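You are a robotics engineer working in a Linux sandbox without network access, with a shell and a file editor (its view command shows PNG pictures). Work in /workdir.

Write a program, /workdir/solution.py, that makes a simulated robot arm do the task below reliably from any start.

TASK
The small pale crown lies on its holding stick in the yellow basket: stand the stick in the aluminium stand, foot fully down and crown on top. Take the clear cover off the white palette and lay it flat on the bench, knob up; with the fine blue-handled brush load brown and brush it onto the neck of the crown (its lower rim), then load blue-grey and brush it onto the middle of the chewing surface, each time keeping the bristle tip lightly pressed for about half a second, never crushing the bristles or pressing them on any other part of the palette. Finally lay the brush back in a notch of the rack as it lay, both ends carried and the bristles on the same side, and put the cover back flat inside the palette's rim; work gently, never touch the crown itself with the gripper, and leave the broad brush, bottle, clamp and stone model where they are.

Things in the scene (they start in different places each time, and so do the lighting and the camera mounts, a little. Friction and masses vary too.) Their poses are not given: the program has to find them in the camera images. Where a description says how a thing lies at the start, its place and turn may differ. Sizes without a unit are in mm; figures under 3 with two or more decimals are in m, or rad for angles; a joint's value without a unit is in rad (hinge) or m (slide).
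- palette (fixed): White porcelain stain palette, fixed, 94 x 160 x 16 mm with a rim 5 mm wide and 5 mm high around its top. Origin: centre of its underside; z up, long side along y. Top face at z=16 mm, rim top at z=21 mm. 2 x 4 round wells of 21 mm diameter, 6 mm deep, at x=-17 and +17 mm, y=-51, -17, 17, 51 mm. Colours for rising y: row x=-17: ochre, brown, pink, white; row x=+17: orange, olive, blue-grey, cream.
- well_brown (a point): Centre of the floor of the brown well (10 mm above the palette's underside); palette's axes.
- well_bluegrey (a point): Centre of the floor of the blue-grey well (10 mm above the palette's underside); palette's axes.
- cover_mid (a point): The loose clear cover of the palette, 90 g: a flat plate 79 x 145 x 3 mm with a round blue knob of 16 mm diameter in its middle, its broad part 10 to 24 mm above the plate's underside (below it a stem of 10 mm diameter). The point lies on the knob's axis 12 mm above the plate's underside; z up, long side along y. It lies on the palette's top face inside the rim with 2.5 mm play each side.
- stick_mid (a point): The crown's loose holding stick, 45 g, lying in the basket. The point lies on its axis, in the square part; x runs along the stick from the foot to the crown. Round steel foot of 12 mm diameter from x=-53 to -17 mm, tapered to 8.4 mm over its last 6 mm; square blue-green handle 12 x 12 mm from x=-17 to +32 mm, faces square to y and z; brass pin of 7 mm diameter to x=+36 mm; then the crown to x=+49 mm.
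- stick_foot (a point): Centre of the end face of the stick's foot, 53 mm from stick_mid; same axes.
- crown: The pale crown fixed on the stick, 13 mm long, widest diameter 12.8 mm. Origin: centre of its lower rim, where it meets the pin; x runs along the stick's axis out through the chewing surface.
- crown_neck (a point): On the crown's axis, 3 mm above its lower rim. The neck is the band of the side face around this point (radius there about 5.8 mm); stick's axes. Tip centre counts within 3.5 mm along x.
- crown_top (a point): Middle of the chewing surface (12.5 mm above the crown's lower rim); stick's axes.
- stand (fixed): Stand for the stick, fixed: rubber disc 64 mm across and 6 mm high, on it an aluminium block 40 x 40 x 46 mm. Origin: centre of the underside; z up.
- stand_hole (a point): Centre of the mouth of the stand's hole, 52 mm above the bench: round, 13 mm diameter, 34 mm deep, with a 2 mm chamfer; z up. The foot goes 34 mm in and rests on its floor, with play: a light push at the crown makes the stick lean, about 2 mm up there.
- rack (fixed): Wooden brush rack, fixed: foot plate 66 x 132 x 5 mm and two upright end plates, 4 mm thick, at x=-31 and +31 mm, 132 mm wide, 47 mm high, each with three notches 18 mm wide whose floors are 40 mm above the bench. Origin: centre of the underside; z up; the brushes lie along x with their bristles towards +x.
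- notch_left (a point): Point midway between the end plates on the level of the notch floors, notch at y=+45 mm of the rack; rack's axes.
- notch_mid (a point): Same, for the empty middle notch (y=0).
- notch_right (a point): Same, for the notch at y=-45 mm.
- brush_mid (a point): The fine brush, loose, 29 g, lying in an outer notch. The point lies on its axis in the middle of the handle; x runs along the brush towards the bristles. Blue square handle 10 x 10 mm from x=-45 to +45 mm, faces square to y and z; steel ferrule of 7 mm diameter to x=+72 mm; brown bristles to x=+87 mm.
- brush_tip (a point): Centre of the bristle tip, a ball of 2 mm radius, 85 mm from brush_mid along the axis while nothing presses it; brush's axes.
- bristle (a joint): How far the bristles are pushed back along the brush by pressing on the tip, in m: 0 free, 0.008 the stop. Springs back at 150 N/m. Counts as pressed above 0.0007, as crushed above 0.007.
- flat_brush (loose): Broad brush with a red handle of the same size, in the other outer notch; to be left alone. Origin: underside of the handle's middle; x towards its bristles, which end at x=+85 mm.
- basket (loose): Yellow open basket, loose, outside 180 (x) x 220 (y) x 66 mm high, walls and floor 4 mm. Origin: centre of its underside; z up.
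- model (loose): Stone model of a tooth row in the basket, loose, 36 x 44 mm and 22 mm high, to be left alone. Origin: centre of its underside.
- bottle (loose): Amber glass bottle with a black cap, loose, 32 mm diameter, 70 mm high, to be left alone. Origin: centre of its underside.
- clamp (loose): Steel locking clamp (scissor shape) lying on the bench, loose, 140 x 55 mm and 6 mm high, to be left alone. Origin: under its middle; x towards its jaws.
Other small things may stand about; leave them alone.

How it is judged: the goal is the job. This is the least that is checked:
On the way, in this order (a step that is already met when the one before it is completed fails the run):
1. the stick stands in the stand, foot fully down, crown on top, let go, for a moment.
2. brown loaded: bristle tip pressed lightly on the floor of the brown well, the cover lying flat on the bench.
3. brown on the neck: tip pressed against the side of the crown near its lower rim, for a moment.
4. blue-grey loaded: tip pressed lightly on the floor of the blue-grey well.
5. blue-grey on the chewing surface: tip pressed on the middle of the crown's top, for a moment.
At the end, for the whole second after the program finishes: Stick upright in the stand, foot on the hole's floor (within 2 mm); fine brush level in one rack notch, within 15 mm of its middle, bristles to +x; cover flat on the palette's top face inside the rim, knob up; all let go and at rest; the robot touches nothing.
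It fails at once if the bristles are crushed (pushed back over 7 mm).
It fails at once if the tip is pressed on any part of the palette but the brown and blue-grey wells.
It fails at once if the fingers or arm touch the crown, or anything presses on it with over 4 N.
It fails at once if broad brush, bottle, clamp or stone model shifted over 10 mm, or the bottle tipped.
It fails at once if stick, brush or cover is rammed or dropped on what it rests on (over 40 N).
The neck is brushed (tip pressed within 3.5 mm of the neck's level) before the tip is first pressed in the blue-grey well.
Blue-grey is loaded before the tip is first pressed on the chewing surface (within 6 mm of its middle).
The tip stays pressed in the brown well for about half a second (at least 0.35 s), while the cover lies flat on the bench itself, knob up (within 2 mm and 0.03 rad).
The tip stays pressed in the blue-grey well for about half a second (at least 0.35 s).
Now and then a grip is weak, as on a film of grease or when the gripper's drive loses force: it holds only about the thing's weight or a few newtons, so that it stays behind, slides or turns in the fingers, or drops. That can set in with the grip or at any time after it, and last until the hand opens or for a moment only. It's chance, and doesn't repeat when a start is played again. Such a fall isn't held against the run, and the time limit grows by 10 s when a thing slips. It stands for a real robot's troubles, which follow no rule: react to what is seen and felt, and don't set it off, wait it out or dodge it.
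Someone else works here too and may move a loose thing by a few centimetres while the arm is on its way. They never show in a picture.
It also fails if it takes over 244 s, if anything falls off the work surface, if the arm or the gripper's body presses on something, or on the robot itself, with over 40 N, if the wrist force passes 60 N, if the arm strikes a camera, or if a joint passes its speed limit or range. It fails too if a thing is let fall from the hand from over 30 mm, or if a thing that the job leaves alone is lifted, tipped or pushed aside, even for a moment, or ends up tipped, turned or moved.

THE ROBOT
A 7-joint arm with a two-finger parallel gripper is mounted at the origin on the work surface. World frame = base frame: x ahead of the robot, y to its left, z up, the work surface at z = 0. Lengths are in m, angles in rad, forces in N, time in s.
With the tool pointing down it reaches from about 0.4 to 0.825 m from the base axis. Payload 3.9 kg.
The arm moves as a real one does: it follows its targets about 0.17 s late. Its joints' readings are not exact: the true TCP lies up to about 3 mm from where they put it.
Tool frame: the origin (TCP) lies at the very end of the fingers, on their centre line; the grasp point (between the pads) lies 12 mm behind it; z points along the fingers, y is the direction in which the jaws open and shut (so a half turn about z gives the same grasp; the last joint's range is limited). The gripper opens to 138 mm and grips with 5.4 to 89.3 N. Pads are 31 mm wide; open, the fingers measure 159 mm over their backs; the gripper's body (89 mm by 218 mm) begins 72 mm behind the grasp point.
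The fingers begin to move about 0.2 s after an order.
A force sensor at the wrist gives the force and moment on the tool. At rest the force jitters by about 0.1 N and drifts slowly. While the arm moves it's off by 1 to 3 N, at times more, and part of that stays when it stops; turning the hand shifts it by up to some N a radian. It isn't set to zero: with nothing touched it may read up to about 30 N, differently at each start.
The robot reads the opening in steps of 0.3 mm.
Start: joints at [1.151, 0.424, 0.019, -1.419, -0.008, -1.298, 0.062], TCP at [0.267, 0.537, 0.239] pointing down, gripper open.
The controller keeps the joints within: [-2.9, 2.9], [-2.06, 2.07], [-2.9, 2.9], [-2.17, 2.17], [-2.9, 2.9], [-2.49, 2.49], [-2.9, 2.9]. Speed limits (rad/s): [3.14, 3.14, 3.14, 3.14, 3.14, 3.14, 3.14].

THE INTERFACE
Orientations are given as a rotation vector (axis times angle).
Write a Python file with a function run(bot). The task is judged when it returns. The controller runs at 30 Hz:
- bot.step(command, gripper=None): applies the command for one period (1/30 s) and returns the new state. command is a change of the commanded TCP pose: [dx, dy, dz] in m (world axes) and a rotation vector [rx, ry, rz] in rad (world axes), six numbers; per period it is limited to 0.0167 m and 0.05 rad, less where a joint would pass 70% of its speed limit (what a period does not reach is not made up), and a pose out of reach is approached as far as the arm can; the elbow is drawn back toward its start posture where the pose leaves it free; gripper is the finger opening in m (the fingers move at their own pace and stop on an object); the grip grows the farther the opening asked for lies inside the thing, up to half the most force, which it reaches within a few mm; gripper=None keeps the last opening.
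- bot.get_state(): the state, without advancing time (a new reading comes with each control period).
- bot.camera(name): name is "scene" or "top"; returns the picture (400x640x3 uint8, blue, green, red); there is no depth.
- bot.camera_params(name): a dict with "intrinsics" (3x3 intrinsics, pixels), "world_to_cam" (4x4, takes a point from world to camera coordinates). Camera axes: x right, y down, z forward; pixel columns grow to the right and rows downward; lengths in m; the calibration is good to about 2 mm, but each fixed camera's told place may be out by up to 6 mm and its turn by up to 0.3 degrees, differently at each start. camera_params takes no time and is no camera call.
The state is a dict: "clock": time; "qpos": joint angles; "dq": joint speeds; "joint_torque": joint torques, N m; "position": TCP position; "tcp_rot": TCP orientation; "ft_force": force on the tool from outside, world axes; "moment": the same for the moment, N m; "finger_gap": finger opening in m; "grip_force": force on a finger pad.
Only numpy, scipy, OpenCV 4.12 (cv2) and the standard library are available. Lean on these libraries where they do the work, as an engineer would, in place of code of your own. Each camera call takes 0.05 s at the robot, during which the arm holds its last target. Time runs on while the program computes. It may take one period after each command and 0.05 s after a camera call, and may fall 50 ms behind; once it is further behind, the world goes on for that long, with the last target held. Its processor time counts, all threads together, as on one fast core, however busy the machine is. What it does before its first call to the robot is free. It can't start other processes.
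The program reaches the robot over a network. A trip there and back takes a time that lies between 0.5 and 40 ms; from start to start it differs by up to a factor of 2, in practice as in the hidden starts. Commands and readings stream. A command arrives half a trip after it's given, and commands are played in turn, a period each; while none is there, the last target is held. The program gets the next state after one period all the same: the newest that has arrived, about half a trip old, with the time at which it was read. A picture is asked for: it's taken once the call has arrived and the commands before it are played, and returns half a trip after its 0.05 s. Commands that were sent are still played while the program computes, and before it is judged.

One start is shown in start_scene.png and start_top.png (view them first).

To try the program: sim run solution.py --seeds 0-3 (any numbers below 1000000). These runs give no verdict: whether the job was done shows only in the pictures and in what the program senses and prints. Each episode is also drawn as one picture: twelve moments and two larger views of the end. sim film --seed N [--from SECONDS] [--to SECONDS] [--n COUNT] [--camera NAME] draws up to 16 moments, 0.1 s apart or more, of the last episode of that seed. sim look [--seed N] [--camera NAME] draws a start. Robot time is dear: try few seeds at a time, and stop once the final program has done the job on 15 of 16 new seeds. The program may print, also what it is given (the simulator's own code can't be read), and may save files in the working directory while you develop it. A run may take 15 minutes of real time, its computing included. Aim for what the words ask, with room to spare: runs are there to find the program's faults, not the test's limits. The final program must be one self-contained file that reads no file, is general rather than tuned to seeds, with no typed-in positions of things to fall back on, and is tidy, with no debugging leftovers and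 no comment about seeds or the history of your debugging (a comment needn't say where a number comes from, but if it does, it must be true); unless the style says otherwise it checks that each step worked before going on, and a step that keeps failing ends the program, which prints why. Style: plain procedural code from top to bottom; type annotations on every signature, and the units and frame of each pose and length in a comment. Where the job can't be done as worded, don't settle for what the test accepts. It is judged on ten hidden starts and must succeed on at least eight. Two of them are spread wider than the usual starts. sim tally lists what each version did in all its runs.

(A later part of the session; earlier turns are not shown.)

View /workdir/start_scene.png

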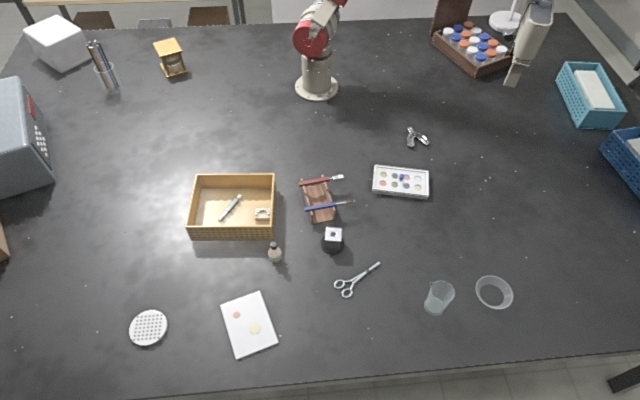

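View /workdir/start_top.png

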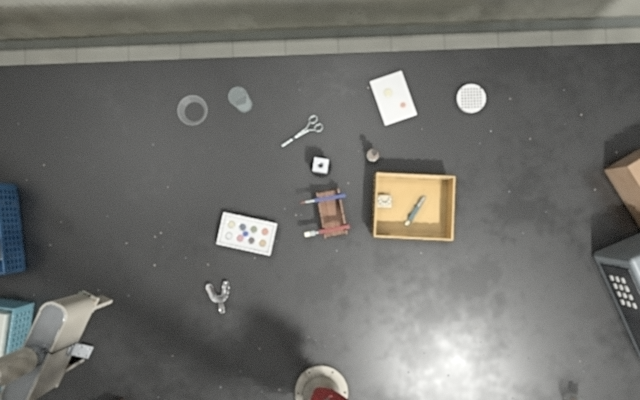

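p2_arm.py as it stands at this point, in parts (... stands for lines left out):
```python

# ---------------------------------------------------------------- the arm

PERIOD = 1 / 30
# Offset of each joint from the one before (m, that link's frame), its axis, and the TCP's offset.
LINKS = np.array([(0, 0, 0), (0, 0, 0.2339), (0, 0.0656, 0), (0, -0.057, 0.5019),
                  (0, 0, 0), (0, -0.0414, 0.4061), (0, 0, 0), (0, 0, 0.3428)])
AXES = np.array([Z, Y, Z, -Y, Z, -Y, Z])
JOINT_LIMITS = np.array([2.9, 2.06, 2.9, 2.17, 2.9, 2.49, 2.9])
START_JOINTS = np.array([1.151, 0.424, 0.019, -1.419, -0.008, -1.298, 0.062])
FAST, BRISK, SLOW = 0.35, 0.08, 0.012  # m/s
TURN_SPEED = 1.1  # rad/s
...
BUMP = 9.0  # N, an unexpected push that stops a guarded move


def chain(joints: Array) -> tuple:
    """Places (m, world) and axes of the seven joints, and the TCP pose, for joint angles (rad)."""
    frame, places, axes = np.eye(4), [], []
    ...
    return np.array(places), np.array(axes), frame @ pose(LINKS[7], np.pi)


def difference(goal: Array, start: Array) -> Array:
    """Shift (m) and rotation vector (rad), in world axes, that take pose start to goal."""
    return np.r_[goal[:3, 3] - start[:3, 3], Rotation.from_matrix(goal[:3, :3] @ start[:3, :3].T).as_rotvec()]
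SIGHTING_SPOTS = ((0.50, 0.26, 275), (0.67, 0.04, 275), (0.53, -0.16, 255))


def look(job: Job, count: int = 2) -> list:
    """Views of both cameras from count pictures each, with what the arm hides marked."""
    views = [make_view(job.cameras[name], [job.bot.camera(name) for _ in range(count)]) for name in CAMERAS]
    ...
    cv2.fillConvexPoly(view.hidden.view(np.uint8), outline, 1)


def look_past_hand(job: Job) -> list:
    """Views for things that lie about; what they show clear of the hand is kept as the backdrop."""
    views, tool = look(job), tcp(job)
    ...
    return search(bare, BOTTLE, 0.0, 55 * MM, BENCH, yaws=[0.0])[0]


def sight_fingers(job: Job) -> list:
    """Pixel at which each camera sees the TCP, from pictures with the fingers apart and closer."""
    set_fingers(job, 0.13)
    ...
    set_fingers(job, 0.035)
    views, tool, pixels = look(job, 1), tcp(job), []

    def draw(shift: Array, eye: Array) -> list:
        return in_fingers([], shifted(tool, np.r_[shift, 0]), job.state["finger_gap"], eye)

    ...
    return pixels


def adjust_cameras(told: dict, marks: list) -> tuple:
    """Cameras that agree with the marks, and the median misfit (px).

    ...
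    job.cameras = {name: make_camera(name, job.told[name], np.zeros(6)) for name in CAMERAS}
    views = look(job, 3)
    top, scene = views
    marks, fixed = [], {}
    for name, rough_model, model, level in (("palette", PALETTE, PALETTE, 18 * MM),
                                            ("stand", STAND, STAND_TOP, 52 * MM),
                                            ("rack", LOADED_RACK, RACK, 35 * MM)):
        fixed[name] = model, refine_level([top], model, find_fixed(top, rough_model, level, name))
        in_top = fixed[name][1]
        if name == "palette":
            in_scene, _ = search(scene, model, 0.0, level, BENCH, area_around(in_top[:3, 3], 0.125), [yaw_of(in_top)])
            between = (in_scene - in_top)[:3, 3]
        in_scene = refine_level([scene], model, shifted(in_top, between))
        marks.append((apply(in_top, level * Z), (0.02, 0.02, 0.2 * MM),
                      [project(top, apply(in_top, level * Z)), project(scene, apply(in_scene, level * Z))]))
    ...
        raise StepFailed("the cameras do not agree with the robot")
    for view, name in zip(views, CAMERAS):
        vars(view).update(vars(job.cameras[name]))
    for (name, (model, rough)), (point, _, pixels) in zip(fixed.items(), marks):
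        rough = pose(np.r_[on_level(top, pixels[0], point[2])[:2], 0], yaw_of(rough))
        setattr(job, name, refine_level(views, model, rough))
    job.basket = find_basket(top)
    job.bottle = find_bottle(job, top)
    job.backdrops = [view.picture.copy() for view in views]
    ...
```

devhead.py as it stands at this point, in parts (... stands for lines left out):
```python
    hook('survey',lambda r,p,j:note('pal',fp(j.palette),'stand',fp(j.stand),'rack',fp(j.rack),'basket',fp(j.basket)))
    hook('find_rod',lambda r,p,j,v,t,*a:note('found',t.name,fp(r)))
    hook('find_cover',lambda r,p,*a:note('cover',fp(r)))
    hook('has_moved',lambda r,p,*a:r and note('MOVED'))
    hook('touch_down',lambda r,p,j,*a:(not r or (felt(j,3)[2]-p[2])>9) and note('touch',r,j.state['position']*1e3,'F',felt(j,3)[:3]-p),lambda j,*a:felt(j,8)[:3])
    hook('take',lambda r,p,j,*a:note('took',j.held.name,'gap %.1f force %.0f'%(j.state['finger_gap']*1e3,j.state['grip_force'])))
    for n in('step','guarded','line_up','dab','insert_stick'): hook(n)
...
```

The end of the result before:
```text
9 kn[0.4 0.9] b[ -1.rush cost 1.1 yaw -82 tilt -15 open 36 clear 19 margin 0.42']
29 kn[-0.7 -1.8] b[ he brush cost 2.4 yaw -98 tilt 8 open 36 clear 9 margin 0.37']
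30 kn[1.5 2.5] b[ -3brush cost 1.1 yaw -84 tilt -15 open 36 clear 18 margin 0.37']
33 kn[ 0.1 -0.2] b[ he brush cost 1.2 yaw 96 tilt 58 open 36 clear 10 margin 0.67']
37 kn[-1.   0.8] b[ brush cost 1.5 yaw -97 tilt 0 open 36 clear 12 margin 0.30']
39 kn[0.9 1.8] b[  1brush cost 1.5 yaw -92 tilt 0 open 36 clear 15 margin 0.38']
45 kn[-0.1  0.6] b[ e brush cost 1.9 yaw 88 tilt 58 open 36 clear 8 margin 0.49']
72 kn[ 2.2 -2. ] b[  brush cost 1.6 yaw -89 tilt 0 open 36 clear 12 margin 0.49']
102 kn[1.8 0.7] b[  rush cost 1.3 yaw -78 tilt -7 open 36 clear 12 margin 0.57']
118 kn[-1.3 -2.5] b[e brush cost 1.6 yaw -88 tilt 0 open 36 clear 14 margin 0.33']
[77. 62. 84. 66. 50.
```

```bash
cd /workdir && python3 -V; cat > t13.py <<'P'
from rep import *
import re
from multiprocessing import Pool
def lk(old,new,model,frame):
    faces=S.placed(model,frame,new.eye);w=S.window_around(new,faces,4);body=S.coverage(new,faces,w)[...,0]<.5;vis=~old.hidden[w]&~new.hidden[w]
    sh=(body&vis).sum()/body.sum()
    if sh<.05: return '  -   '
    used=vis&(cv2.dilate(body.view('u1'),np.ones((7,7)))>0)
    def c(p):
        t=[x[w][used]/(x[w][used].sum(1,keepdims=True)+30) for x in (old.picture,p)];a,b=(np.diff(x-x.mean(0),axis=1).ravel() for x in t);return np.corrcoef(a,b)[0,1]
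    p=new.picture.copy();clear=cv2.erode(S.coverage(new,faces,w)[...,0].copy(),np.ones((3,3)))>.95;clear|=~vis
    p[w]=np.where(clear[...,None],p[w],S.filled_in(p[w],clear&vis,2))
    return f'{sh:.2f}:{c(new.picture):.2f}/{c(p):.2f}'
def f(s):
    out=[];S.note=lambda *a:0;D=load(s);Ls=D['looks']
    for te,e in D['events']:
        m=re.match(r'found (\w+) \(\[(.*)\] y(\S+) p(\S+)\)',e)
        if not m: continue
        fr=S.pose(np.array(m[2].split(),float)/1e3,np.radians(float(m[3])),np.radians(float(m[4])));th=S.THE_STICK if m[1]=='stick' else S.THE_BRUSH
        k=max(i for i,l in enumerate(Ls) if l['t']<=te)
        if len(Ls)<k+3 or Ls[k+1]['job']['held'] or np.linalg.norm(Ls[k+1]['job']['state']['position']-fr[:3,3])>.11: continue
        o=f'{s} {m[1]}'
        for l in Ls[k+1:k+3]:
            j,V=restore(l);j0,V0=restore(Ls[k if te>15 else 0])
            for v0,v in zip(V0,V):
                v0.hidden=v0.hidden.copy()
                for corners,_ in S.in_fingers([],S.tcp(j),j.state['finger_gap'],v.eye): S.hide(v,np.vstack([S.corners_of(c-.003,c+.003) for c in corners]))
                S.hide_basket_walls(v,j.basket);o+='  '+lk(v0,v,th.model,fr)
            o+=' |'
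        out.append(o)
    return '\n'.join(out)
print('\n'.join(Pool(4).map(f,[11,12,13,14,15,17,18,29,45,68,75])))
P
OMP_NUM_THREADS=1 python3 t13.py
```

```text
Python 3.13.15
11 stick    -     1.00:0.98/0.60 |    -     0.37:0.89/0.76 |
11 stick  0.10:0.88/0.48  1.00:0.95/0.63 |  0.06:0.60/0.11  0.53:0.91/0.70 |
12 stick  0.60:1.00/0.44  0.99:1.00/0.13 |  0.54:0.88/0.16  0.60:0.92/0.10 |
12 stick  0.60:1.00/0.42  0.99:1.00/0.15 |  0.54:0.80/0.11  0.58:0.88/0.10 |
12 brush  0.38:0.99/0.07  0.89:1.00/0.32 |  0.41:0.95/0.10  0.26:0.95/0.58 |
13 stick  0.52:0.99/0.10  1.00:1.00/0.43 |  0.50:0.99/0.17  0.89:0.96/0.47 |
13 brush  0.51:0.99/0.25  0.91:1.00/0.33 |  0.48:0.98/0.25  0.27:0.99/0.63 |
13 brush  0.11:0.99/0.17  1.00:1.00/0.78 |  0.15:0.99/0.27  0.29:0.99/0.75 |
13 brush  0.07:1.00/0.68  1.00:1.00/0.78 |  0.13:1.00/0.67  0.31:0.99/0.78 |
13 brush  0.53:0.98/0.28  0.94:0.99/0.35 |  0.52:0.97/0.28  0.29:0.99/0.61 |
13 brush  0.53:0.98/0.28  0.94:0.99/0.35 |  0.52:0.97/0.28  0.29:0.99/0.61 |
14 stick  0.61:1.00/0.40  1.00:1.00/0.17 |  0.61:0.98/0.51  0.66:0.99/0.15 |
14 brush  0.45:0.99/0.24  0.87:0.99/0.17 |  0.45:0.97/0.22  0.25:0.99/0.53 |
15 stick    -     0.94:0.99/0.33 |    -     0.36:0.98/0.49 |
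15 stick    -     0.98:0.99/0.32 |    -     0.40:0.98/0.47 |
15 stick  0.46:0.96/0.54  0.15:0.93/0.67 |  0.44:0.92/0.38  0.13:0.92/0.70 |
15 brush  0.34:0.98/0.11  0.77:0.99/0.30 |  0.39:0.97/0.12  0.19:0.95/0.49 |
17 stick  0.38:0.99/0.80  0.85:1.00/0.32 |  0.40:0.99/0.74  0.77:0.96/0.32 |
17 brush  0.40:0.99/-0.13  1.00:0.99/0.38 |  0.41:0.99/-0.12  0.33:0.99/0.70 |
17 brush  0.31:0.99/0.77  0.33:0.99/0.36 |  0.29:0.99/0.73  0.30:0.96/0.39 |
18 stick  0.26:0.98/0.23  0.92:0.98/0.36 |  0.26:0.97/0.18  0.52:0.97/0.23 |
18 brush  0.31:0.98/0.48  1.00:0.95/0.46 |  0.37:0.99/0.16  0.32:0.96/0.72 |
29 stick  0.43:0.97/0.24  0.98:1.00/0.41 |  0.46:0.97/0.30  0.92:0.98/0.45 |
29 brush  0.90:0.99/0.32  1.00:0.99/0.32 |  0.85:0.99/0.34  0.46:0.95/0.56 |
29 brush  0.69:0.99/0.69  1.00:0.99/0.59 |  0.82:0.98/0.72  0.77:0.95/0.53 |
45 stick  0.34:0.99/0.74  1.00:0.99/0.38 |  0.38:0.98/0.71  1.00:0.98/0.48 |
45 brush  0.71:1.00/0.38  0.92:0.99/0.55 |  0.74:0.95/0.43  0.35:1.00/0.85 |
45 brush  0.19:0.99/0.80  0.87:0.99/0.60 |  0.22:0.99/0.73  0.22:0.98/0.75 |
45 brush  0.19:0.99/0.80  0.87:0.99/0.60 |  0.22:0.99/0.73  0.22:0.98/0.75 |
68 stick  0.51:0.97/0.47  0.96:0.97/0.19 |  0.53:0.98/0.55  0.66:0.97/0.12 |
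68 brush  0.47:0.95/0.21  1.00:0.99/0.40 |  0.46:0.96/0.34  0.32:0.95/0.54 |
75 stick    -     1.00:1.00/0.22 |  0.10:1.00/0.22  0.58:0.99/0.23 |
75 brush  0.36:1.00/0.30  0.38:1.00/0.53 |  0.38:0.98/0.28  0.18:0.99/0.66 |
```

```bash
cd /workdir && python3 - <<'P'
import re
def rep(a,b,n=1):
    global s
    assert s.count(a)==n,(a,s.count(a))
    s=s.replace(a,b)
def cut(a,b):
    global s
    i=s.index(a);j=s.index(b,i);t=s[i:j];s=s[:i]+s[j:];return t

s=open('p1_vision.py').read()
rep('''Units are m, rad''','''Things are found by rendering their known shapes and fitting them to both cameras' pictures.
Every contact is made by feel, and every step is checked and tried again if it did not work.

Units are m, rad''')
rep('''BENCH_AREA = (0.22, 0.90, -0.62, 0.62)''','''BENCH_AREA = (0.22, 0.90, -0.62, 0.62)  # the same with a border''')
rep('''WELL_COLOURS = {''','''# The rows of wells by their x (mm, palette frame), each for rising y.
WELL_COLOURS = {''')
rep('''* MM  # palette frame
WELL_BLUEGREY = np.array([17, 17, 10]) * MM''','''* MM  # m, palette frame
WELL_BLUEGREY = np.array([17, 17, 10]) * MM  # m, palette frame''')
rep("# along the stick's x","# m, along the stick's x");rep("# along the brush's x","# m, along the brush's x")
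rep("15.5 * MM, 10.5 * MM\n","15.5 * MM, 10.5 * MM  # m, along the tool's x and y\n")
rep("MAP_CELL = 2.5 * MM  # cell","MAP_CELL = 2.5 * MM  # m, cell")
for f in ('box(x: tuple, y: tuple, z: tuple, colour: Colour)','tube(x: tuple, radius: float, colour: Colour)','centre: tuple = (0, 0, 0))'):
    rep(f+' -> list:',f+' -> list[Face]:')
s=s.replace('views: list,','views: list[View],').replace('faces: list,','faces: list[Patch],').replace('faces: list)','faces: list[Patch])').replace('covered: list,','covered: list[Patch],').replace('held: list,','held: list[Patch],').replace('pictures: list)','pictures: list[Array])').replace('rings: list,','rings: list[tuple],').replace('eye: Array) -> list:','eye: Array) -> list[Patch]:')
rep("Model = tuple","Patch = tuple  # a face placed in the world: (corners, colour)\nModel = tuple")
rep("margin: int) -> tuple:","margin: int) -> tuple[slice, slice]:");s=s.replace("window: tuple)","window: tuple[slice, slice])")
rep("= None) -> tuple:","= None) -> tuple[Array, float]:")
rep("    return Camera(matrix=told[\"intrinsics\"] @ np.linalg.inv(to_world)[:3], eye=to_world[:3, 3], blur=BLUR[name])","    return Camera(matrix=told[\"intrinsics\"] @ np.linalg.inv(to_world)[:3], eye=to_world[:3, 3], blur=BLUR[name])")
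rep('''"""The pose start of a model, corrected in x, y and yaw to match the views."""''','''"""The pose start of a model, corrected in x, y and yaw to match the views."""''')
rep("start: Array, turn_step: float = 0.015)","start: Array)");rep("0.8 * MM, turn_step)","0.8 * MM, 0.015)")
open('p1_vision.py','w').write(s)

s=open('p2_arm.py').read()
rep("PERIOD = 1 / 30","PERIOD = 1 / 30  # s")
rep("2.9, 2.49, 2.9])","2.9, 2.49, 2.9])  # rad");rep("-1.298, 0.062])","-1.298, 0.062])  # rad; the arm hides nothing here")
rep("def chain(joints: Array) -> tuple:","def chain(joints: Array) -> tuple[Array, Array, Array]:")
rep("count: int = 2) -> list:","count: int = 2) -> list[View]:");rep("def look_past_hand(job: Job) -> list:","def look_past_hand(job: Job) -> list[View]:")
rep("def sight_fingers(job: Job) -> list:","def sight_fingers(job: Job) -> list[Array]:");rep("eye: Array) -> list:","eye: Array) -> list[Patch]:")
rep("marks: list) -> tuple:","marks: list[tuple]) -> tuple[dict, float]:")
rep('''            in_scene, _ = search(scene, model, 0.0, level, BENCH, area_around(in_top[:3, 3], 0.125), [yaw_of(in_top)])
            between = (in_scene - in_top)[:3, 3]
''','''            in_scene = search(scene, model, 0.0, level, BENCH, area_around(in_top[:3, 3], 0.125), [yaw_of(in_top)])[0]
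            between = (in_scene - in_top)[:3, 3]  # m, world: by how much the cameras disagree
''')
rep('''    for (name, (model, rough)), (point, _, pixels) in zip(fixed.items(), marks):
        rough = pose(np.r_[on_level(top, pixels[0], point[2])[:2], 0], yaw_of(rough))
        setattr(job, name, refine_level(views, model, rough))
''','''    job.palette, job.stand, job.rack = (
        refine_level(views, model, pose(on_level(top, pixels[0], point[2]) * (1, 1, 0), yaw_of(rough)))
        for (model, rough), (point, _, pixels) in zip(fixed, marks))
''')
rep("marks, fixed = [], {}","marks, fixed, between = [], [], np.zeros(3)")
rep('''        fixed[name] = model, refine_level([top], model, find_fixed(top, rough_model, level, name))
        in_top = fixed[name][1]
''','''        in_top = refine_level([top], model, find_fixed(top, rough_model, level, name))
        fixed.append((model, in_top))
''')
open('p2_arm.py','w').write(s)

s=open('p3_task.py').read()
s=s.replace('views: list,','views: list[View],').replace('views: list)','views: list[View])').replace('seen: list,','seen: list[View],').replace('eye: Array) -> list:','eye: Array) -> list[Patch]:').replace('options: list,','options: list[tuple],')
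rep("def look_at_hand(job: Job) -> list:","def look_at_hand(job: Job) -> list[View]:");rep("def clear_views(job: Job) -> list:","def clear_views(job: Job) -> list[View]:")
rep("purpose: str) -> tuple:","purpose: str) -> tuple[Array, float]:");rep("depth: float) -> list:","depth: float) -> list[tuple]:")
rep("plan: Callable) -> tuple:","plan: Callable) -> tuple[Array, list[View]]:");s=s.replace("def plan() -> tuple:","def plan() -> tuple[Array, Array]:")
rep("def behind_hand(job: Job, views: list[View]) -> list:","def behind_hand(job: Job, views: list[View]) -> list[View]:")
rep("spread: list)","spread: list[float])")
# a moved thing
rep('''def has_moved(before: list, after: list, model: Model, frame: Array) -> bool:
    """Whether the colours round a model at pose frame differ between two sets of views."""
    likeness, weight = 0.0, 0
''','''def likeness(before: list[View], after: list[View], model: Model, frame: Array) -> float:
    """Correlation of the colours round a model at pose frame between two sets of views; 1 if it is hidden."""
    total, weight = 1.0, 1
''')
rep("< 0.4 * body.sum()","< 0.25 * body.sum()");rep("        likeness += used","        total += used")
cut("    if likeness < 0.85","    return likeness <")
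rep("    return likeness < 0.6 * weight","    if total < 0.9 * weight or weight == 1: note('likeness %.2f of %d' % (total / weight, weight)) #DEV\n    return total / weight")
rep('''        if has_moved(seen, look_past_hand(job), thing.model, frame):
''','''        if likeness(seen, look_past_hand(job), thing.model, frame) < (0.6 if thing.name in job.moved else 0.8):
            job.moved.add(thing.name)
''')
rep('''               put_back=set(),''','''               moved=set(),  # names of things once taken for moved; shadows alone must not do that again
               put_back=set(),''')
# order
t=cut("def free_spot","def take_cover(");rep("def likeness(",t+"def likeness(")
t=cut("def cover_is_off","def seat_cover");rep("def take_cover(",t+"def take_cover(")
t=cut("def beside_palette","def carry_cover");rep("def take_cover(",t+"def take_cover(")
t=cut("def forget(","def holding(");a=t.index("def lift(");b=t.index("def let_go(");rep("def take(job",t[:a]+t[b:]+t[a:b]+"def take(job")
t=cut("def brush_is_racked","# ---------------------------------------------------------------- the job");rep("def hold_brush",t+"def hold_brush")
t=cut("def is_level","def on_palette");rep("def find_rod(",t+"def find_rod(")
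t=cut("def resting_pose","def on_palette");rep("def find_rod(",t+"def find_rod(")
t=cut("def lattice","def basket_clutter");rep("def standing_stick",t+"def standing_stick")
t=cut("def obstacles","def clearance");rep("def colours_at",t+"def colours_at")
t=cut("def look_at_hand","def behind_hand");rep("def inspect_rod",t+"def inspect_rod")
# comments and names
rep("18 * MM  # world z","18 * MM  # m, world z");rep("40 * MM  # world z","40 * MM  # m, world z")
rep("# pitch of the standing","# rad, pitch of the standing");rep("# of the crown beside","# m, of the crown beside")
rep("# the tip hangs about this much lower than read: brush steep, brush flat","# m that the tip hangs lower than read, the brush steep and flat")
rep("NECK_RADIUS = 5.8 * MM","NECK_RADIUS = 5.8 * MM  # m")
rep('''ROLL = pose(''','''# Headings (degrees, world) that leave both cameras a view of the work: of the fingers when
# standing the stick, of the brush when painting, of the hand's bracket when taking the cover.
STICK_HEADING, BRUSH_HEADING, COVER_HEADING = 290, 95, 160
ROLL = pose(''')
rep("np.radians(290)","np.radians(STICK_HEADING)");rep("abs(heading - 95)","abs(heading - BRUSH_HEADING)");rep("range(-85, 275, 15)","range(BRUSH_HEADING - 180, BRUSH_HEADING + 180, 15)");rep("abs(yaw - 160)","abs(yaw - COVER_HEADING)");rep("for yaw in (95, 275)","for yaw in (BRUSH_HEADING, BRUSH_HEADING + 180)")
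rep('''    """Show a rod that seems, by that evidence, to have slipped to the cameras over bare bench; renew job.grip if it has."""''','''    """Check over bare bench a rod that seems, by that evidence, to have slipped; renew job.grip if it has."""''')
rep('''               for yaw in (BRUSH_HEADING, BRUSH_HEADING + 180) for tilt''','''               for yaw in (BRUSH_HEADING, BRUSH_HEADING + 180) for tilt''')
rep('''def take(job: Job, thing: Thing, frame: Array, seen: list[View], tool: Array, opening: float, feel_floor: bool) -> None:
    """Grip and lift a thing that the views seen show at pose frame, with the TCP at pose tool.
''','''def take(job: Job, thing: Thing, frame: Array, seen: list[View], tool: Array, opening: float,
         feel_floor: bool) -> None:
    """Grip and lift a thing that the views seen show at pose frame, from TCP pose tool and an opening (m).
''')
rep('''            options += [(5 * abs(slope), holding(job, pose(spot[:3, 3] + height * Z, yaw_of(spot) + turn, slope) @ roll), 0.03)
                        for turn in (np.pi / 2, -np.pi / 2) for roll in (np.eye(4), ROLL)]''','''            goals = [spot @ pose(height * Z, turn, slope) for turn in (np.pi / 2, -np.pi / 2)]
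            options += [(5 * abs(slope), holding(job, goal @ roll), 0.03) for goal in goals for roll in ROLLS]''')
rep('''        options = [(penalty + abs(x) / 10, holding(job, job.rack @ pose((x * MM, y, NOTCH_FLOOR + 5 * MM)) @ roll), 0.026)
                   for y, penalty in ((job.notch, 0.0), (0.0, 0.5)) for x in (0, -4, 4, -8, 8) for roll in (np.eye(4), ROLL)]''','''        goals = [(penalty + abs(x) / 10, job.rack @ pose((x * MM, y, NOTCH_FLOOR + 5 * MM)))
                 for y, penalty in ((job.notch, 0.0), (0.0, 0.5)) for x in (0, -4, 4, -8, 8)]
        options = [(penalty, holding(job, goal @ roll), 0.026) for penalty, goal in goals for roll in ROLLS]''')
rep("ROLL = pose(yaw=np.pi, pitch=np.pi)  # half a turn about x, which leaves a rod as it was","ROLLS = (np.eye(4), pose(yaw=np.pi, pitch=np.pi))  # turns about x that leave a rod as it was")
rep('''    return bool(abs(lying[0, 3]) < 0.016 and abs(lying[1, 3]) < 0.052 and abs(wrap(lying[1, 3], 45 * MM)) < 6 * MM
                and abs(lying[2, 3] - NOTCH_FLOOR - 5 * MM) < 2 * MM and is_level(lying) and abs(lying[1, 0]) < 0.16)''','''    x, y, z = lying[:3, 3]  # m, rack frame
    return bool(abs(x) < 16 * MM and abs(y) < 52 * MM and abs(wrap(y, 45 * MM)) < 6 * MM
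                and abs(z - NOTCH_FLOOR - 5 * MM) < 2 * MM and is_level(lying) and abs(lying[1, 0]) < 0.16)''')
rep('''    top, home = views[0], (NOTCH_FLOOR if thing is THE_BRUSH else BASKET_FLOOR) + thing.width / 2
    at_home = (BENCH, job.rack) if thing is THE_BRUSH else (YELLOW, job.basket)
    rough, score = search(top, thing.model, home, home + 2 * MM, at_home[0], area_around(at_home[1][:3, 3], 0.17))
''','''    home, bed, ground = (job.rack, NOTCH_FLOOR, BENCH) if thing is THE_BRUSH else (job.basket, BASKET_FLOOR, YELLOW)
    top, height = views[0], bed + thing.width / 2
    rough, score = search(top, thing.model, height, height + 2 * MM, ground, area_around(home[:3, 3], 0.17))
''')
rep("search(top, thing.model, home, home + 2 * MM, ground, BENCH_AREA)","search(top, thing.model, height, height + 2 * MM, ground, BENCH_AREA)")
rep('''    start, thing = job.target, job.held
    rise''','''    start, thing = job.target, job.held
    rise''')
rep('''    """Carry the held cover to 25 mm above pose goal, low unless it passes the stick; returns the goal's TCP pose."""''','''    """Carry the held cover to 25 mm above pose goal, low unless it passes the stick; returns goal's TCP pose."""''')
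open('p3_task.py','w').write(s)
s=open('devhead.py').read()
s=s.replace("    hook('has_moved',lambda r,p,*a:r and note('MOVED'))\n","")
open('devhead.py','w').write(s)
P
cat p1_vision.py p2_arm.py p3_task.py | grep -v '#DEV' > solution.py; awk 'length>120{print FILENAME": "FNR": "length}' solution.py; python3 -m pyflakes solution.py 2>&1 | head; python3 - <<'P'
import ast,re
src=open('/workdir/solution.py').read();T=ast.parse(src)
for n in ast.walk(T):
    if isinstance(n,ast.FunctionDef):
        if n.returns is None or any(a.annotation is None for a in n.args.args): print('ann',n.name)
        if len(re.findall(r'\b'+n.name+r'\b',src))<2: print('unused',n.name)
for n in T.body:
    if isinstance(n,ast.Assign):
        for t in ast.walk(n.targets[0]):
            if isinstance(t,ast.Name) and len(re.findall(r'\b'+t.id+r'\b',src))<2: print('unused',t.id)
P
sed -n '/finding the loose things/,$p' solution.py | head -c 29000
```

```text
unused run
# ---------------------------------------------------------------- finding the loose things

# width: across the jaws. Along a rod's x: its ends, the middle of its handle, and the stretch
# that would be empty if it lay the other way round. All in m.
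Thing = SimpleNamespace
THE_STICK = Thing(name="stick", model=STICK, width=12 * MM, ends=(-53 * MM, 49 * MM),
                  middle=7.5 * MM, long_end=(-50 * MM, -40 * MM))
THE_BRUSH = Thing(name="brush", model=BRUSH, width=10 * MM, ends=(-45 * MM, 87 * MM),
                  middle=0.0, long_end=(54 * MM, 80 * MM))
THE_COVER = Thing(name="cover", model=KNOB, width=15.5 * MM)

HOLE_MOUTH, HOLE_FLOOR = 52 * MM, 18 * MM  # m, world z
BASKET_FLOOR, PALETTE_FACE, NOTCH_FLOOR = 4 * MM, 16 * MM, 40 * MM  # m, world z
UPRIGHT = -np.pi / 2  # rad, pitch of the standing stick
MAX_LEAN = 3 * MM  # m, of the crown beside the stand's axis
# Headings (degrees, world) that leave both cameras a view of the work: of the fingers when
# standing the stick, of the brush when painting, of the hand's bracket when taking the cover.
STICK_HEADING, BRUSH_HEADING, COVER_HEADING = 290, 95, 160
ROLLS = (np.eye(4), pose(yaw=np.pi, pitch=np.pi))  # turns about x that leave a rod as it was


def lattice(frame: Array, x: tuple, y: tuple, z: tuple) -> Array:
    """Points (m, world) about 5 mm apart filling a box given in mm in a frame."""
    axes = [np.linspace(low, high, int((high - low) / 5) + 2) for low, high in (x, y, z)]
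    return apply(frame, np.stack(np.meshgrid(*axes), -1).reshape(-1, 3) * MM)


def standing_stick(job: Job, yaw: float = 0.0) -> Array:
    """Pose of the stick standing in the stand, turned by yaw (rad) about the vertical."""
    return pose(job.stand[:3, 3] + (HOLE_FLOOR - STICK_FOOT) * Z, yaw, UPRIGHT)


def obstacles(job: Job) -> Array:
    """Points (m, world) on the things that the hand must keep clear of."""
    parts = [lattice(job.stand, (-20, 20), (-20, 20), (50, 52)),
             lattice(job.bottle, (-18, 18), (-18, 18), (66, 70)),
             *[lattice(job.rack, (x - 2, x + 2), (-66, 66), (45, 47)) for x in (-31, 31)],
             lattice(job.rack @ pose(-job.notch * Y), (-48, 88), (-7, 7), (48, 50)),
             *[lattice(job.basket, (x - 2, x + 2), (-110, 110), (64, 66)) for x in (-88, 88)],
             *[lattice(job.basket, (-90, 90), (y - 2, y + 2), (64, 66)) for y in (-108, 108)],
             lattice(job.palette, (-47, 47), (-80, 80), (10, 11)),
             job.clutter]
    if job.cover_on_bench is not None:
        parts.append(lattice(job.cover_on_bench, (-8, 8), (-8, 8), (22, 24)))
    if job.stick_is_up:
        parts.append(lattice(job.stand, (-10, 10), (-10, 10), (60, 123)))
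    else:
        parts.append(lattice(job.rack @ pose(job.notch * Y), (-48, 88), (-7, 7), (48, 50)))
    return np.vstack(parts)


def colours_at(view: View, points: Array) -> Array:
    """Colours that the view shows at points (m, world), one row each."""
    return cv2.remap(view.picture, project(view, points).astype(np.float32)[None], None, cv2.INTER_LINEAR)[0]


def stick_stands(job: Job, views: list[View]) -> bool:
    """Whether the scene camera shows the stick over the stand, its crown no higher than it should be."""
    heights = np.arange(-0.01, 0.08, 2 * MM)
    line = apply(standing_stick(job), np.outer(heights, X))
    change = np.abs(colours_at(views[1], line) - colours_at(job.first_views[1], line)).max(1)
    return bool(np.median(change[heights < 0.01]) > 20 and change[(heights > 0.03) & (heights < 0.05)].max() > 15
                and np.median(change[heights > 0.066]) < 20)


def find_lean(job: Job, views: list[View]) -> Array:
    """How far (m, world) the crown lies beside the stand's axis: between what is seen and what is expected."""
    straight = standing_stick(job, job.stick_yaw)
    foot = apply(straight, STICK_FOOT * X)
    length = CROWN_TOP - STICK_FOOT

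    def draw(values: Array, eye: Array) -> list[Patch]:
        turn = pose(foot + values[2] * Z)
        turn[:3, :3] = Rotation.from_rotvec(np.cross(Z, values) / length).as_matrix()
        return placed(STICK_HEAD, turn @ pose(-foot) @ straight, eye)

    views = [against(view, first.picture, draw(np.zeros(3), view.eye), foot)
             for view, first in zip(views, job.first_views)]
    lean = refine(views, draw, (1.2 * MM, 1.2 * MM, 3 * MM), [0.8 * MM] * 3)
    return (np.clip(lean * (1, 1, 0), -MAX_LEAN, MAX_LEAN) + job.lean) / 2


def overhang(view: View, thing: Thing, frame: Array) -> float:
    """How plainly the longer end of a rod at pose frame stands out from what lies beside it."""
    line = np.outer(np.linspace(*thing.long_end, 8), X)
    left, middle, right = (colours_at(view, apply(frame, line + side * Y)) for side in (-10 * MM, 0, 10 * MM))
    rod, ridge = np.log(middle + 10), np.log((left + right) / 2 + 10)
    return float(np.abs(rod - ridge).mean() + 2 * np.abs(np.diff(rod - ridge, axis=1)).mean())


def in_basket(job: Job, place: Array) -> bool:
    """Whether a place (m, world) lies within the basket's walls."""
    return bool((np.abs(apply(np.linalg.inv(job.basket), place)[:2]) < (0.09, 0.11)).all())


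def is_level(frame: Array) -> bool:
    """Whether the x axis of a pose is level."""
    return bool(abs(frame[2, 0]) < 0.001)


def in_notch(job: Job, rod: Array) -> bool:
    """Whether a rod at a pose lies level in a notch of the rack, either way round."""
    lying = np.linalg.inv(job.rack) @ rod
    x, y, z = lying[:3, 3]  # m, rack frame
    return bool(abs(x) < 16 * MM and abs(y) < 52 * MM and abs(wrap(y, 45 * MM)) < 6 * MM
                and abs(z - NOTCH_FLOOR - 5 * MM) < 2 * MM and is_level(lying) and abs(lying[1, 0]) < 0.16)


def resting_pose(job: Job, views: list[View], thing: Thing, seen: Array) -> Array:
    """Pose of a rod that may have fallen, which the top camera shows as at the level pose seen."""
    top = views[0]

    def raised(height: float, pitch: float = 0.0) -> Array:
        return pose(on_level(top, project(top, seen[:3, 3]), height), yaw_of(seen), pitch)

    def score(frame: Array) -> float:
        return contrast(views, lambda eye: placed(thing.model, frame, eye))

    def moved(values: Array) -> Array:
        return pose(rough[:3, 3] + values[:3], yaw_of(rough) + values[3], pitch_of(rough) + values[4])

    racked = raised(NOTCH_FLOOR + thing.width / 2)
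    if in_notch(job, racked):
        return racked
    floor = BASKET_FLOOR if in_basket(job, seen[:3, 3]) else 0.0
    level = refine_level([top], thing.model, raised(floor + thing.width / 2))
    line = project(top, apply(level, np.outer(np.linspace(*thing.ends, 20), X)))
    if cdist(line, project(top, obstacles(job))).min() > 5:  # px; there is nothing for it to lean on
        return level
    rough = max((raised(height, pitch) for height in np.arange(0.006, 0.065, 0.005)
                 for pitch in np.arange(-0.6, 0.61, 0.12) if height > 0.04 * abs(pitch)), key=score)
    free = moved(refine(views, lambda values, eye: placed(thing.model, moved(values), eye),
                        [5 * MM] * 3 + [0.1] * 2, [0.8 * MM] * 3 + [0.015] * 2))
    differs = abs(free[2, 3] - level[2, 3]) > 4 * MM or abs(wrap(pitch_of(free))) > 0.07
    return shifted(free, -1 * MM * Z) if differs and score(free) > 1.08 * score(level) else level


def find_rod(job: Job, views: list[View], thing: Thing) -> Array:
    """Pose of the stick or the brush where it lies."""
    home, bed, ground = (job.rack, NOTCH_FLOOR, BENCH) if thing is THE_BRUSH else (job.basket, BASKET_FLOOR, YELLOW)
    top, height = views[0], bed + thing.width / 2
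    rough, score = search(top, thing.model, height, height + 2 * MM, ground, area_around(home[:3, 3], 0.17))
    if thing.name in job.handled or score < 0.45:
        for ground in (BENCH, YELLOW):
            rough, score = max((rough, score), search(top, thing.model, height, height + 2 * MM, ground, BENCH_AREA),
                               key=lambda found: found[1])
    if score < 0.4:
        raise StepFailed(f"the {thing.name} is not to be seen")
    rough = refine_level([top], thing.model, rough)
    rough = max((rough, rough @ pose(2 * thing.middle * X, np.pi)), key=lambda frame: overhang(top, thing, frame))
    rod = refine_level([top], thing.model, rough)
    return resting_pose(job, views, thing, rod) if thing.name in job.handled else rod


def on_palette(job: Job, place: Array, margin: float = 0.0) -> bool:
    """Whether a place (m, world) lies over the palette, grown by margin (m)."""
    return bool((np.abs(apply(np.linalg.inv(job.palette), place)[:2]) < np.array([0.047, 0.08]) + margin).all())


def find_cover(job: Job, views: list[View]) -> Array:
    """Pose of the cover, on the palette or on the bench."""
    top = views[0]
    chart = rectified(top, top.picture, 0.025, WORK_AREA)
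    blueness = np.maximum(chart[..., 0] - chart[..., 1:].max(-1), 0)
    handles = apply(job.rack, corners_of((-0.07, -0.07, 0), (0.07, 0.07, 0)))[:, :2]
    cv2.fillConvexPoly(blueness, cv2.convexHull(((handles - WORK_AREA[::2]) / MAP_CELL)[:, ::-1].astype(np.int32)), 0)
    blob = cv2.GaussianBlur(blueness, (0, 0), 1.5) - cv2.GaussianBlur(blueness, (0, 0), 6)
    _, strength, _, (column, row) = cv2.minMaxLoc(blob)
    place = np.array([WORK_AREA[0] + row * MAP_CELL, WORK_AREA[2] + column * MAP_CELL, 0.0])
    if strength < 8:
        raise StepFailed("the cover's knob is not to be seen")
    if on_palette(job, place):
        return pose(refine_level(views, KNOB, pose(place + PALETTE_FACE * Z))[:3, 3], yaw_of(job.palette))
    place = refine_level(views, KNOB, pose(place))[:3, 3]
    views = [View(**{**vars(view), "backdrop": first.picture}) for view, first in zip(views, job.first_views)]
    rough = max((pose(place, yaw) for yaw in yaw_of(job.palette) + np.radians(np.arange(-90, 90, 4))),
                key=lambda frame: contrast(views, lambda eye: placed(COVER, frame, eye)))
    return refine_level(views, COVER, rough)


def free_spot(job: Job, views: list[View]) -> Array:
    """A pose near the palette and turned like it, on bench that the views show bare enough for the cover."""
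    busy = False
    for view in views:
        chart = cv2.GaussianBlur(rectified(view, view.picture, 0.0, BENCH_AREA), (0, 0), 0.8)
        edges = np.hypot(cv2.Sobel(chart, -1, 1, 0), cv2.Sobel(chart, -1, 0, 1)).max(-1) / 8 > 5
        labels, stats = cv2.connectedComponentsWithStats(edges.view(np.uint8))[1:3]
        busy |= edges & (stats[:, cv2.CC_STAT_AREA] > 45)[labels]
    room = cv2.distanceTransform((~busy).view(np.uint8), cv2.DIST_L2, 5) * MAP_CELL
    outline = lattice(pose(yaw=yaw_of(job.palette)), (-40, 40), (-73, 73), (0, 0))[::2, :2]
    best, best_cost = None, np.inf
    for x in np.arange(WORK_AREA[0] + 0.04, WORK_AREA[1] - 0.1, 0.01):
        for y in np.arange(WORK_AREA[2] + 0.09, WORK_AREA[3] - 0.09, 0.01):
            way, from_stand = (np.hypot(x - thing[0, 3], y - thing[1, 3]) for thing in (job.palette, job.stand))
            if way < 0.26 and from_stand > 0.17 and 0.47 < np.hypot(x, y) < 0.76:
                margin = room[tuple(np.round((outline + (x, y) - BENCH_AREA[::2]) / MAP_CELL).astype(int).T)].min()
                cost = way - 6 * min(margin, 0.05)
                if margin > 0.012 and cost < best_cost:
                    best, best_cost = pose((x, y, 0), yaw_of(job.palette)), cost
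    if best is None:
        raise StepFailed("there is no bare bench near the palette")
    return best


def likeness(before: list[View], after: list[View], model: Model, frame: Array) -> float:
    """Correlation of the colours round a model at pose frame between two sets of views; 1 if it is hidden."""
    total, weight = 1.0, 1
    for old, new in zip(before, after):
        faces = placed(model, frame, new.eye)
        window = window_around(new, faces, 4)
        body = coverage(new, faces, window)[..., 0] < 0.5
        visible = ~old.hidden[window] & ~new.hidden[window]
        if (body & visible).sum() < 0.25 * body.sum():
            continue
        used = visible & (cv2.dilate(body.view(np.uint8), np.ones((7, 7))) > 0)
        tints = [picture[window][used] / (picture[window][used].sum(1, keepdims=True) + 30)
                 for picture in (old.picture, new.picture)]
        first, second = (np.diff(tint - tint.mean(0), axis=1).ravel() for tint in tints)
        total += used.sum() * np.corrcoef(first, second)[0, 1]
        weight += used.sum()
    return total / weight


def behind_hand(job: Job, views: list[View]) -> list[View]:
    """The views with the remembered bench as their backdrop, which they then bring up to date."""
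    tool, result = tcp(job), []
    for view, backdrop in zip(views, job.backdrops):
        hand = in_fingers(placed(job.held.model, tool @ job.grip, view.eye), tool, job.held.width, view.eye)
        result.append(against(view, backdrop, hand, tool[:3, 3]))
        keep_backdrop(job, view, backdrop)
        if in_basket(job, tool[:3, 3]):
            hide_basket_walls(view, job.basket)
    return result


def look_at_hand(job: Job) -> list[View]:
    """Views for a held thing, with the remembered bench as their backdrop."""
    return behind_hand(job, look(job))


def inspect_rod(job: Job, views: list[View]) -> SimpleNamespace:
    """Check the held rod against the views.

    error: its true place less the one that the readings give if it has not slipped (m, world);
    grip: its pose in the tool frame if it has; evidence: how much better a slip explains the views.
    """
    tool, thing, grip = tcp(job), job.held, job.grip
    pivot = apply(np.linalg.inv(grip), -8 * MM * Z)[0] * X
    steps = [0.8 * MM] * 5 + [0.015]

    def regripped(values: Array) -> Array:
        return grip @ pose(pivot, 0.0, values[5]) @ pose((values[3], 0, values[4]) - pivot)

    def draw(values: Array, eye: Array) -> list[Patch]:
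        hand = shifted(tool, values[:3])
        return in_fingers(placed(thing.model, hand @ regripped(values), eye), hand, thing.width, eye)

    def fitted(start: Array, spread: list[float]) -> Array:
        return start + refine(views, lambda more, eye: draw(start + more, eye), [1.5 * MM] * 3 + spread, steps, 6)

    def score(values: Array) -> float:
        return contrast(views, lambda eye: draw(values, eye))

    firm = fitted(np.zeros(6), [1.5 * MM, 1.0 * MM, 0.006])
    loose = firm
    for index, changes in ((5, np.radians(np.arange(-112, 113, 7))), (3, np.arange(-32, 33, 4) * MM),
                           (4, np.arange(-9, 10, 3) * MM)):
        loose = max((loose + change * np.eye(6)[index] for change in changes), key=score)
    loose = fitted(loose, [6 * MM, 4 * MM, 0.15])
    differs = np.hypot(*(loose - firm)[3:5]) > 4.5 * MM or abs(loose[5]) > 0.09
    return SimpleNamespace(error=(shifted(tool, firm[:3]) @ regripped(firm) - tool @ grip)[:3, 3],
                           grip=regripped(loose), evidence=score(loose) - score(firm) if differs else 0.0)


# ---------------------------------------------------------------- choosing hand poses

def basket_clutter(job: Job, top: View, stick: Array) -> Array:
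    """Points (m, world) on whatever lies in the basket besides the stick, which is at pose stick."""
    yellow = np.clip(400 * yellowness(top, 0.02), 0, 255).astype(np.uint8)
    paler = yellow < 0.6 * cv2.medianBlur(yellow, 31)
    other = cv2.morphologyEx(paler.view(np.uint8), cv2.MORPH_OPEN, np.ones((7, 7)))
    cells = np.argwhere(other) * MAP_CELL + BENCH_AREA[::2]
    points = np.c_[cells, np.full(len(cells), 26 * MM)]
    inside = (np.abs(apply(np.linalg.inv(job.basket), points)[:, :2]) < (0.08, 0.1)).all(1)
    on_stick = (np.abs(apply(np.linalg.inv(stick), points)[:, :2]) < (0.06, 0.014)).all(1)
    return points[inside & ~on_stick]


def clearance(tool: Array, opening: float, points: Array) -> float:
    """Least distance (m) from the hand at a TCP pose to points and bench; the fingers' counts threefold."""
    local = apply(np.linalg.inv(tool), points)
    half = opening / 2 + FINGER_THICKNESS
    fingers = np.array([(-FINGER_HALF_WIDTH, -half, -0.076), (FINGER_HALF_WIDTH, half, 0)])

    def distance(low: Array, high: Array) -> float:
        return float(np.linalg.norm(np.maximum(np.maximum(low - local, local - high), 0), axis=1).min())

    lowest = min(apply(tool, -LINKS[7])[2] - WRIST_HEADROOM,
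                 *(apply(tool, corners_of(low, high))[:, 2].min() for low, high in HAND_BOXES))
    return min(3 * distance(*fingers), lowest, *(distance(low, high) for low, high in HAND_BOXES))


def best_option(job: Job, options: list[tuple], purpose: str) -> tuple[Array, float]:
    """Of options (penalty, TCP pose, opening in m) the pose and opening with room, reach and a low penalty."""
    points, best, best_cost = obstacles(job), None, 6.0
    for penalty, tool, opening in sorted(options, key=lambda option: option[0]):
        if penalty >= best_cost:
            break
        cost = penalty + 6 * max(1 - clearance(tool, opening, points) / (13 * MM), 0) ** 2
        if cost < best_cost:
            cost += 2 * max(1 - joint_margin(tool) / 0.08, 0) ** 2
        if cost < best_cost:
            best, best_cost = (tool, opening), cost
    if best is None:
        raise StepFailed(f"there is no room to {purpose}")
    return best


def rod_grasps(rod: Array, tilts: dict, places: dict, depth: float) -> list[tuple]:
    """Options for taking a rod at a pose, the fingers' low corner depth (m) below its axis.

    places (mm along the rod) map to a penalty; tilts (degrees, towards the rod's +x) map to two,
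    for the hand's bracket facing +x and facing -x.
    """
    options = []
    for tilt, penalties in tilts.items():
        rise = FINGER_HALF_WIDTH * abs(np.sin(np.radians(tilt))) - depth
        for place, place_penalty in places.items():
            tool = rod @ tool_pose((place * MM, 0, rise), 0.0, np.radians(tilt))
            options += [(penalty + place_penalty + opening_penalty, tool @ pose(yaw=turn), opening)
                        for turn, penalty in zip((0.0, np.pi), penalties)
                        for opening, opening_penalty in ((0.036, 0.0), (0.023, 0.6))]
    return options


# ---------------------------------------------------------------- taking and leaving

SLIP_EVIDENCE = 250.0  # grey levels summed over pixels, see inspect_rod


def safe_height(job: Job) -> float:
    """TCP height (m, world z) at which the hand and what it holds pass over everything."""
    return (0.165 if job.stick_is_up else 0.11) + (0.06 if job.held else 0.0)


def clear_views(job: Job) -> list[View]:
    """Views of the bench as it is now, taken with the arm out of the cameras' way."""
    if job.views is None:
        travel(job, chain(START_JOINTS)[2], safe_height(job))
        job.views = look_past_hand(job)
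    return job.views


def forget(job: Job, model: Model, frame: Array) -> None:
    """Paint a thing that lay at pose frame out of the remembered backdrops."""
    for name, backdrop in zip(CAMERAS, job.backdrops):
        view = View(**vars(job.cameras[name]), picture=backdrop)
        faces = placed(model, frame, view.eye)
        window = window_around(view, faces, 8)
        clear = cv2.erode(coverage(view, faces, window)[..., 0].copy(), np.ones((3, 3))) > 0.95
        backdrop[window] = np.where(clear[..., None], backdrop[window], filled_in(backdrop[window], clear, 2))


def let_go(job: Job, opening: float, away: Array) -> None:
    """Open the fingers gently to opening (m) and draw the hand away (m, world)."""
    job.held, job.views = None, None
    set_fingers(job, opening, 0.05)
    move(job, shifted(job.target, away), BRISK)


def lift(job: Job, opening: float) -> None:
    """Lift the thing just gripped; if the grip weakens or a rod turns, put it back and open to opening (m)."""
    start, thing = job.target, job.held
    rise = 0.013 if thing is THE_COVER else 0.02
    weak = move(job, shifted(start, rise * Z), 0.04, lambda: job.state["grip_force"] < WEAK_GRIP)
    if job.grip_is_exact and thing is not THE_COVER and thing.name not in job.put_back:
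        wait(job, 0.3)
        seen = inspect_rod(job, look_at_hand(job))
        slide, turn = np.linalg.norm(difference(seen.grip, job.grip).reshape(2, 3), axis=1)
        weak = seen.evidence > 1.6 * SLIP_EVIDENCE and slide < 10 * MM and 0.14 < turn < 0.6
    if weak:
        job.put_back.add(thing.name)
        touch_down(job, job.target[2, 3] - start[2, 3], 3.0, 0.02)
        let_go(job, opening, 0.04 * Z)
        raise StepFailed(f"the {thing.name} did not come along firmly")


def take(job: Job, thing: Thing, frame: Array, seen: list[View], tool: Array, opening: float,
         feel_floor: bool) -> None:
    """Grip and lift a thing that the views seen show at pose frame, from TCP pose tool and an opening (m).

    With feel_floor the fingers first feel for the surface that it lies on. A grip that is
    weak from the start is let go and made again.
    """
    job.opening, job.views = opening, None
    travel(job, shifted(tool, 0.085 * Z), safe_height(job))
    for rise, speed in ((0.03, BRISK), (8 * MM, 0.04)):
        if likeness(seen, look_past_hand(job), thing.model, frame) < (0.6 if thing.name in job.moved else 0.8):
            job.moved.add(thing.name)
            raise StepFailed(f"the {thing.name} was moved")
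        guarded(job, shifted(tool, rise * Z), speed)
        settle(job, patience=0.0 if speed == BRISK else 0.5)
    job.handled.add(thing.name)
    touched = touch_down(job, (13 if feel_floor else 8) * MM, 1.5, 0.01)
    if touched:
        lift_off(job, 1 * MM)
    for _ in range(3):
        set_fingers(job, thing.width - 6 * MM, 0.06)
        between_pads = abs(job.state["finger_gap"] - thing.width) < 2 * MM
        if between_pads and job.state["grip_force"] > FIRM_GRIP:
            break
        set_fingers(job, opening, 0.1)
        if not between_pads:
            raise StepFailed(f"the fingers missed the {thing.name}")
    else:
        raise StepFailed(f"the grip on the {thing.name} stays weak")
    reached = (job.state["position"] - tool[:3, 3]) * (1, 1, 0 if feel_floor and touched else 1)
    job.held, job.grip = thing, np.linalg.inv(shifted(tool, reached)) @ frame
    job.grip[1, 3] = 0.0
    job.grip_is_exact, job.alarm_level = is_level(frame), SLIP_EVIDENCE
    forget(job, thing.model, frame)
    lift(job, opening)


def holding(job: Job, frame: Array) -> Array:
    """The TCP pose that puts the held thing at pose frame."""
    return frame @ np.linalg.inv(job.grip)


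def bare_bench(job: Job) -> Array:
    """A pose, turned like the palette, on a stretch of bench that was bare when last seen."""
    remembered = [View(**vars(job.cameras[name]), picture=backdrop) for name, backdrop in zip(CAMERAS, job.backdrops)]
    return free_spot(job, remembered)


def second_look(job: Job, evidence: float) -> None:
    """Check over bare bench a rod that seems, by that evidence, to have slipped; renew job.grip if it has."""
    place = bare_bench(job)[:3, 3] + safe_height(job) * Z
    options = [(abs(wrap(np.radians(yaw) - yaw_of(job.target))) / 2 + penalty,
                tool_pose(place, np.radians(yaw), np.radians(tilt)), job.held.width)
               for yaw in (BRUSH_HEADING, BRUSH_HEADING + 180) for tilt, penalty in ((45, 0.0), (20, 0.5))]
    travel(job, best_option(job, options, f"show the {job.held.name}")[0], safe_height(job))
    seen = inspect_rod(job, look_at_hand(job))
    if seen.evidence > SLIP_EVIDENCE:
        job.grip, job.grip_is_exact = seen.grip, False
    else:
        job.alarm_level = 2 * evidence


def line_up(job: Job, plan: Callable) -> tuple[Array, list[View]]:
    """Bring the held rod near its goal and check it there; returns the goal's TCP pose and the views.

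    plan() gives, for the present grip, the TCP pose of the goal and a standoff from it (m, world).
    The cameras correct it sideways only: lit from above, things look higher than they are.
    """
    for _ in range(3):
        tool, standoff = plan()
        travel(job, shifted(tool, standoff), safe_height(job))
        settle(job, patience=0.3)
        views = look_at_hand(job)
        seen = inspect_rod(job, views)
        if seen.evidence < job.alarm_level:
            return shifted(tool, -seen.error * (1, 1, 0)), views
        second_look(job, seen.evidence)
    raise StepFailed(f"the {job.held.name} keeps turning in the fingers")


def take_rod(job: Job, thing: Thing, rod: Array, views: list[View], tilts: dict, places: dict) -> None:
    """Take a rod that the views show at a pose; tilts and places as for rod_grasps."""
    on_floor = is_level(rod) and rod[2, 3] < BASKET_FLOOR + thing.width
    depth = thing.width / 2 - MM if on_floor else min(12 * MM, rod[2, 3] - 2 * MM)
    tool, opening = best_option(job, rod_grasps(rod, tilts, places, depth), f"take the {thing.name}")
    take(job, thing, rod, views, tool, opening, on_floor)


def set_down(job: Job) -> None:
    """Lay a rod that sits badly in the fingers on bare bench, as level as the hand allows, and let go."""
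    thing, spot = job.held, bare_bench(job)

    def plan() -> tuple[Array, Array]:
        options = []
        for slope in np.radians((0, 8, -8, 16, -16)):
            height = thing.width / 2 + max(end * np.sin(slope) for end in thing.ends)
            goals = [spot @ pose(height * Z, turn, slope) for turn in (np.pi / 2, -np.pi / 2)]
            options += [(5 * abs(slope), holding(job, goal @ roll), 0.03) for goal in goals for roll in ROLLS]
        return best_option(job, options, f"set the {thing.name} down")[0], 0.04 * Z

    lying = line_up(job, plan)[0]
    guarded(job, shifted(lying, 0.018 * Z), 0.04)
    touch_down(job, 0.017, 1.5)
    let_go(job, 0.03, 0.04 * Z)


def line_up_or_set_down(job: Job, plan: Callable) -> Array:
    """The goal's TCP pose as from line_up; if the grip will not do for it, set the rod down and fail."""
    try:
        return line_up(job, plan)[0]
    except StepFailed:
        if job.held:
            set_down(job)
        raise


# ---------------------------------------------------------------- the stick

def take_stick(job: Job) -> None:
    """Take the stick by its handle, the hand leaning over the crown's end."""
    views = clear_views(job)
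    job.basket = find_basket(views[0])
    stick = find_rod(job, views, THE_STICK)
    job.clutter = basket_clutter(job, views[0], stick)
    take_rod(job, THE_STICK, stick, views,
             {-15: (0, 1.5), -11: (0.3, 1.8), -7: (0.8, 2.3), 0: (1.6, 3), 10: (3, 3)}, {3: 0, 6: 0.3})


def push_home(job: Job, seated: Array) -> bool:
    """Lower the stick towards the TCP pose seated, yielding sideways.

    True if its foot got down, or binds so deep in the hole that it will slide home when let go.
    """
    base, stuck = felt(job, 8)[:3], 0.0
    while job.target[2, 3] > seated[2, 3] - 6 * MM:
        push = felt(job, 3)[:3] - base
        blocked = push[2] > 4.0
        to_go = job.state["position"][2] - seated[2, 3]
        if blocked and to_go < 10 * MM:
            break
        stuck += PERIOD * blocked
        if stuck > 1.3:
            return bool(to_go < 20 * MM)
        sideways = (push[:2] - np.clip(push[:2], -1.0, 1.0)) * 0.001  # m/s
        step(job, shifted(job.target, np.r_[sideways, 0.0 if blocked else -SLOW] * PERIOD))
    return True


def insert_stick(job: Job) -> None:
    """Turn the held stick upright, push it down the stand's hole and let go."""
    depth = HOLE_MOUTH - HOLE_FLOOR

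    def plan() -> tuple[Array, Array]:
        tools = [holding(job, standing_stick(job, np.radians(yaw))) for yaw in range(0, 360, 10)]
        options = [(abs(wrap(np.arctan2(tool[1, 2], tool[0, 2]) - np.radians(STICK_HEADING))), tool, 0.04)
                   for tool in tools if -0.75 < tool[2, 2] < 0.1]
        return best_option(job, options, "stand the stick")[0], (depth + 0.03) * Z + 0.012 * Y

    seated = line_up_or_set_down(job, plan)
    back = pose(yaw=np.arctan2(-seated[1, 2], -seated[0, 2]))[:3, 0]
    for behind, beside in ((0, 0), (4, 0), (-4, 0), (0, 4), (0, -4), (8, 0), (-8, 0)):  # mm; feel for the hole
        aim = shifted(seated, (behind * back + beside * seated[:3, 1]) * MM)
        move(job, shifted(aim, (depth + 0.01) * Z), 0.03)
        settle(job)
        if push_home(job, aim):
            break
        move(job, shifted(aim, (depth + 0.012) * Z), 0.03)
    else:
        set_down(job)
        raise StepFailed("the stick did not go down the hole")
    lift_off(job, 0.3 * MM)
    let_go(job, 0.045, 0.05 * back + 0.012 * Z)
    job.stick_is_up, job.stick_yaw = True, yaw_of(job.target)


def stand_stick(job: Job) -> None:
    """Stand the stick in the stand, from wherever it is now."""
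    if not job.held and job.views is None and stick_stands(job, clear_views(job)):
        job.stick_is_up = True
        return
    if not job.held:
        take_stick(job)
    insert_stick(job)
    if not stick_stands(job, clear_views(job)):
        job.stick_is_up = False
        raise Step
```

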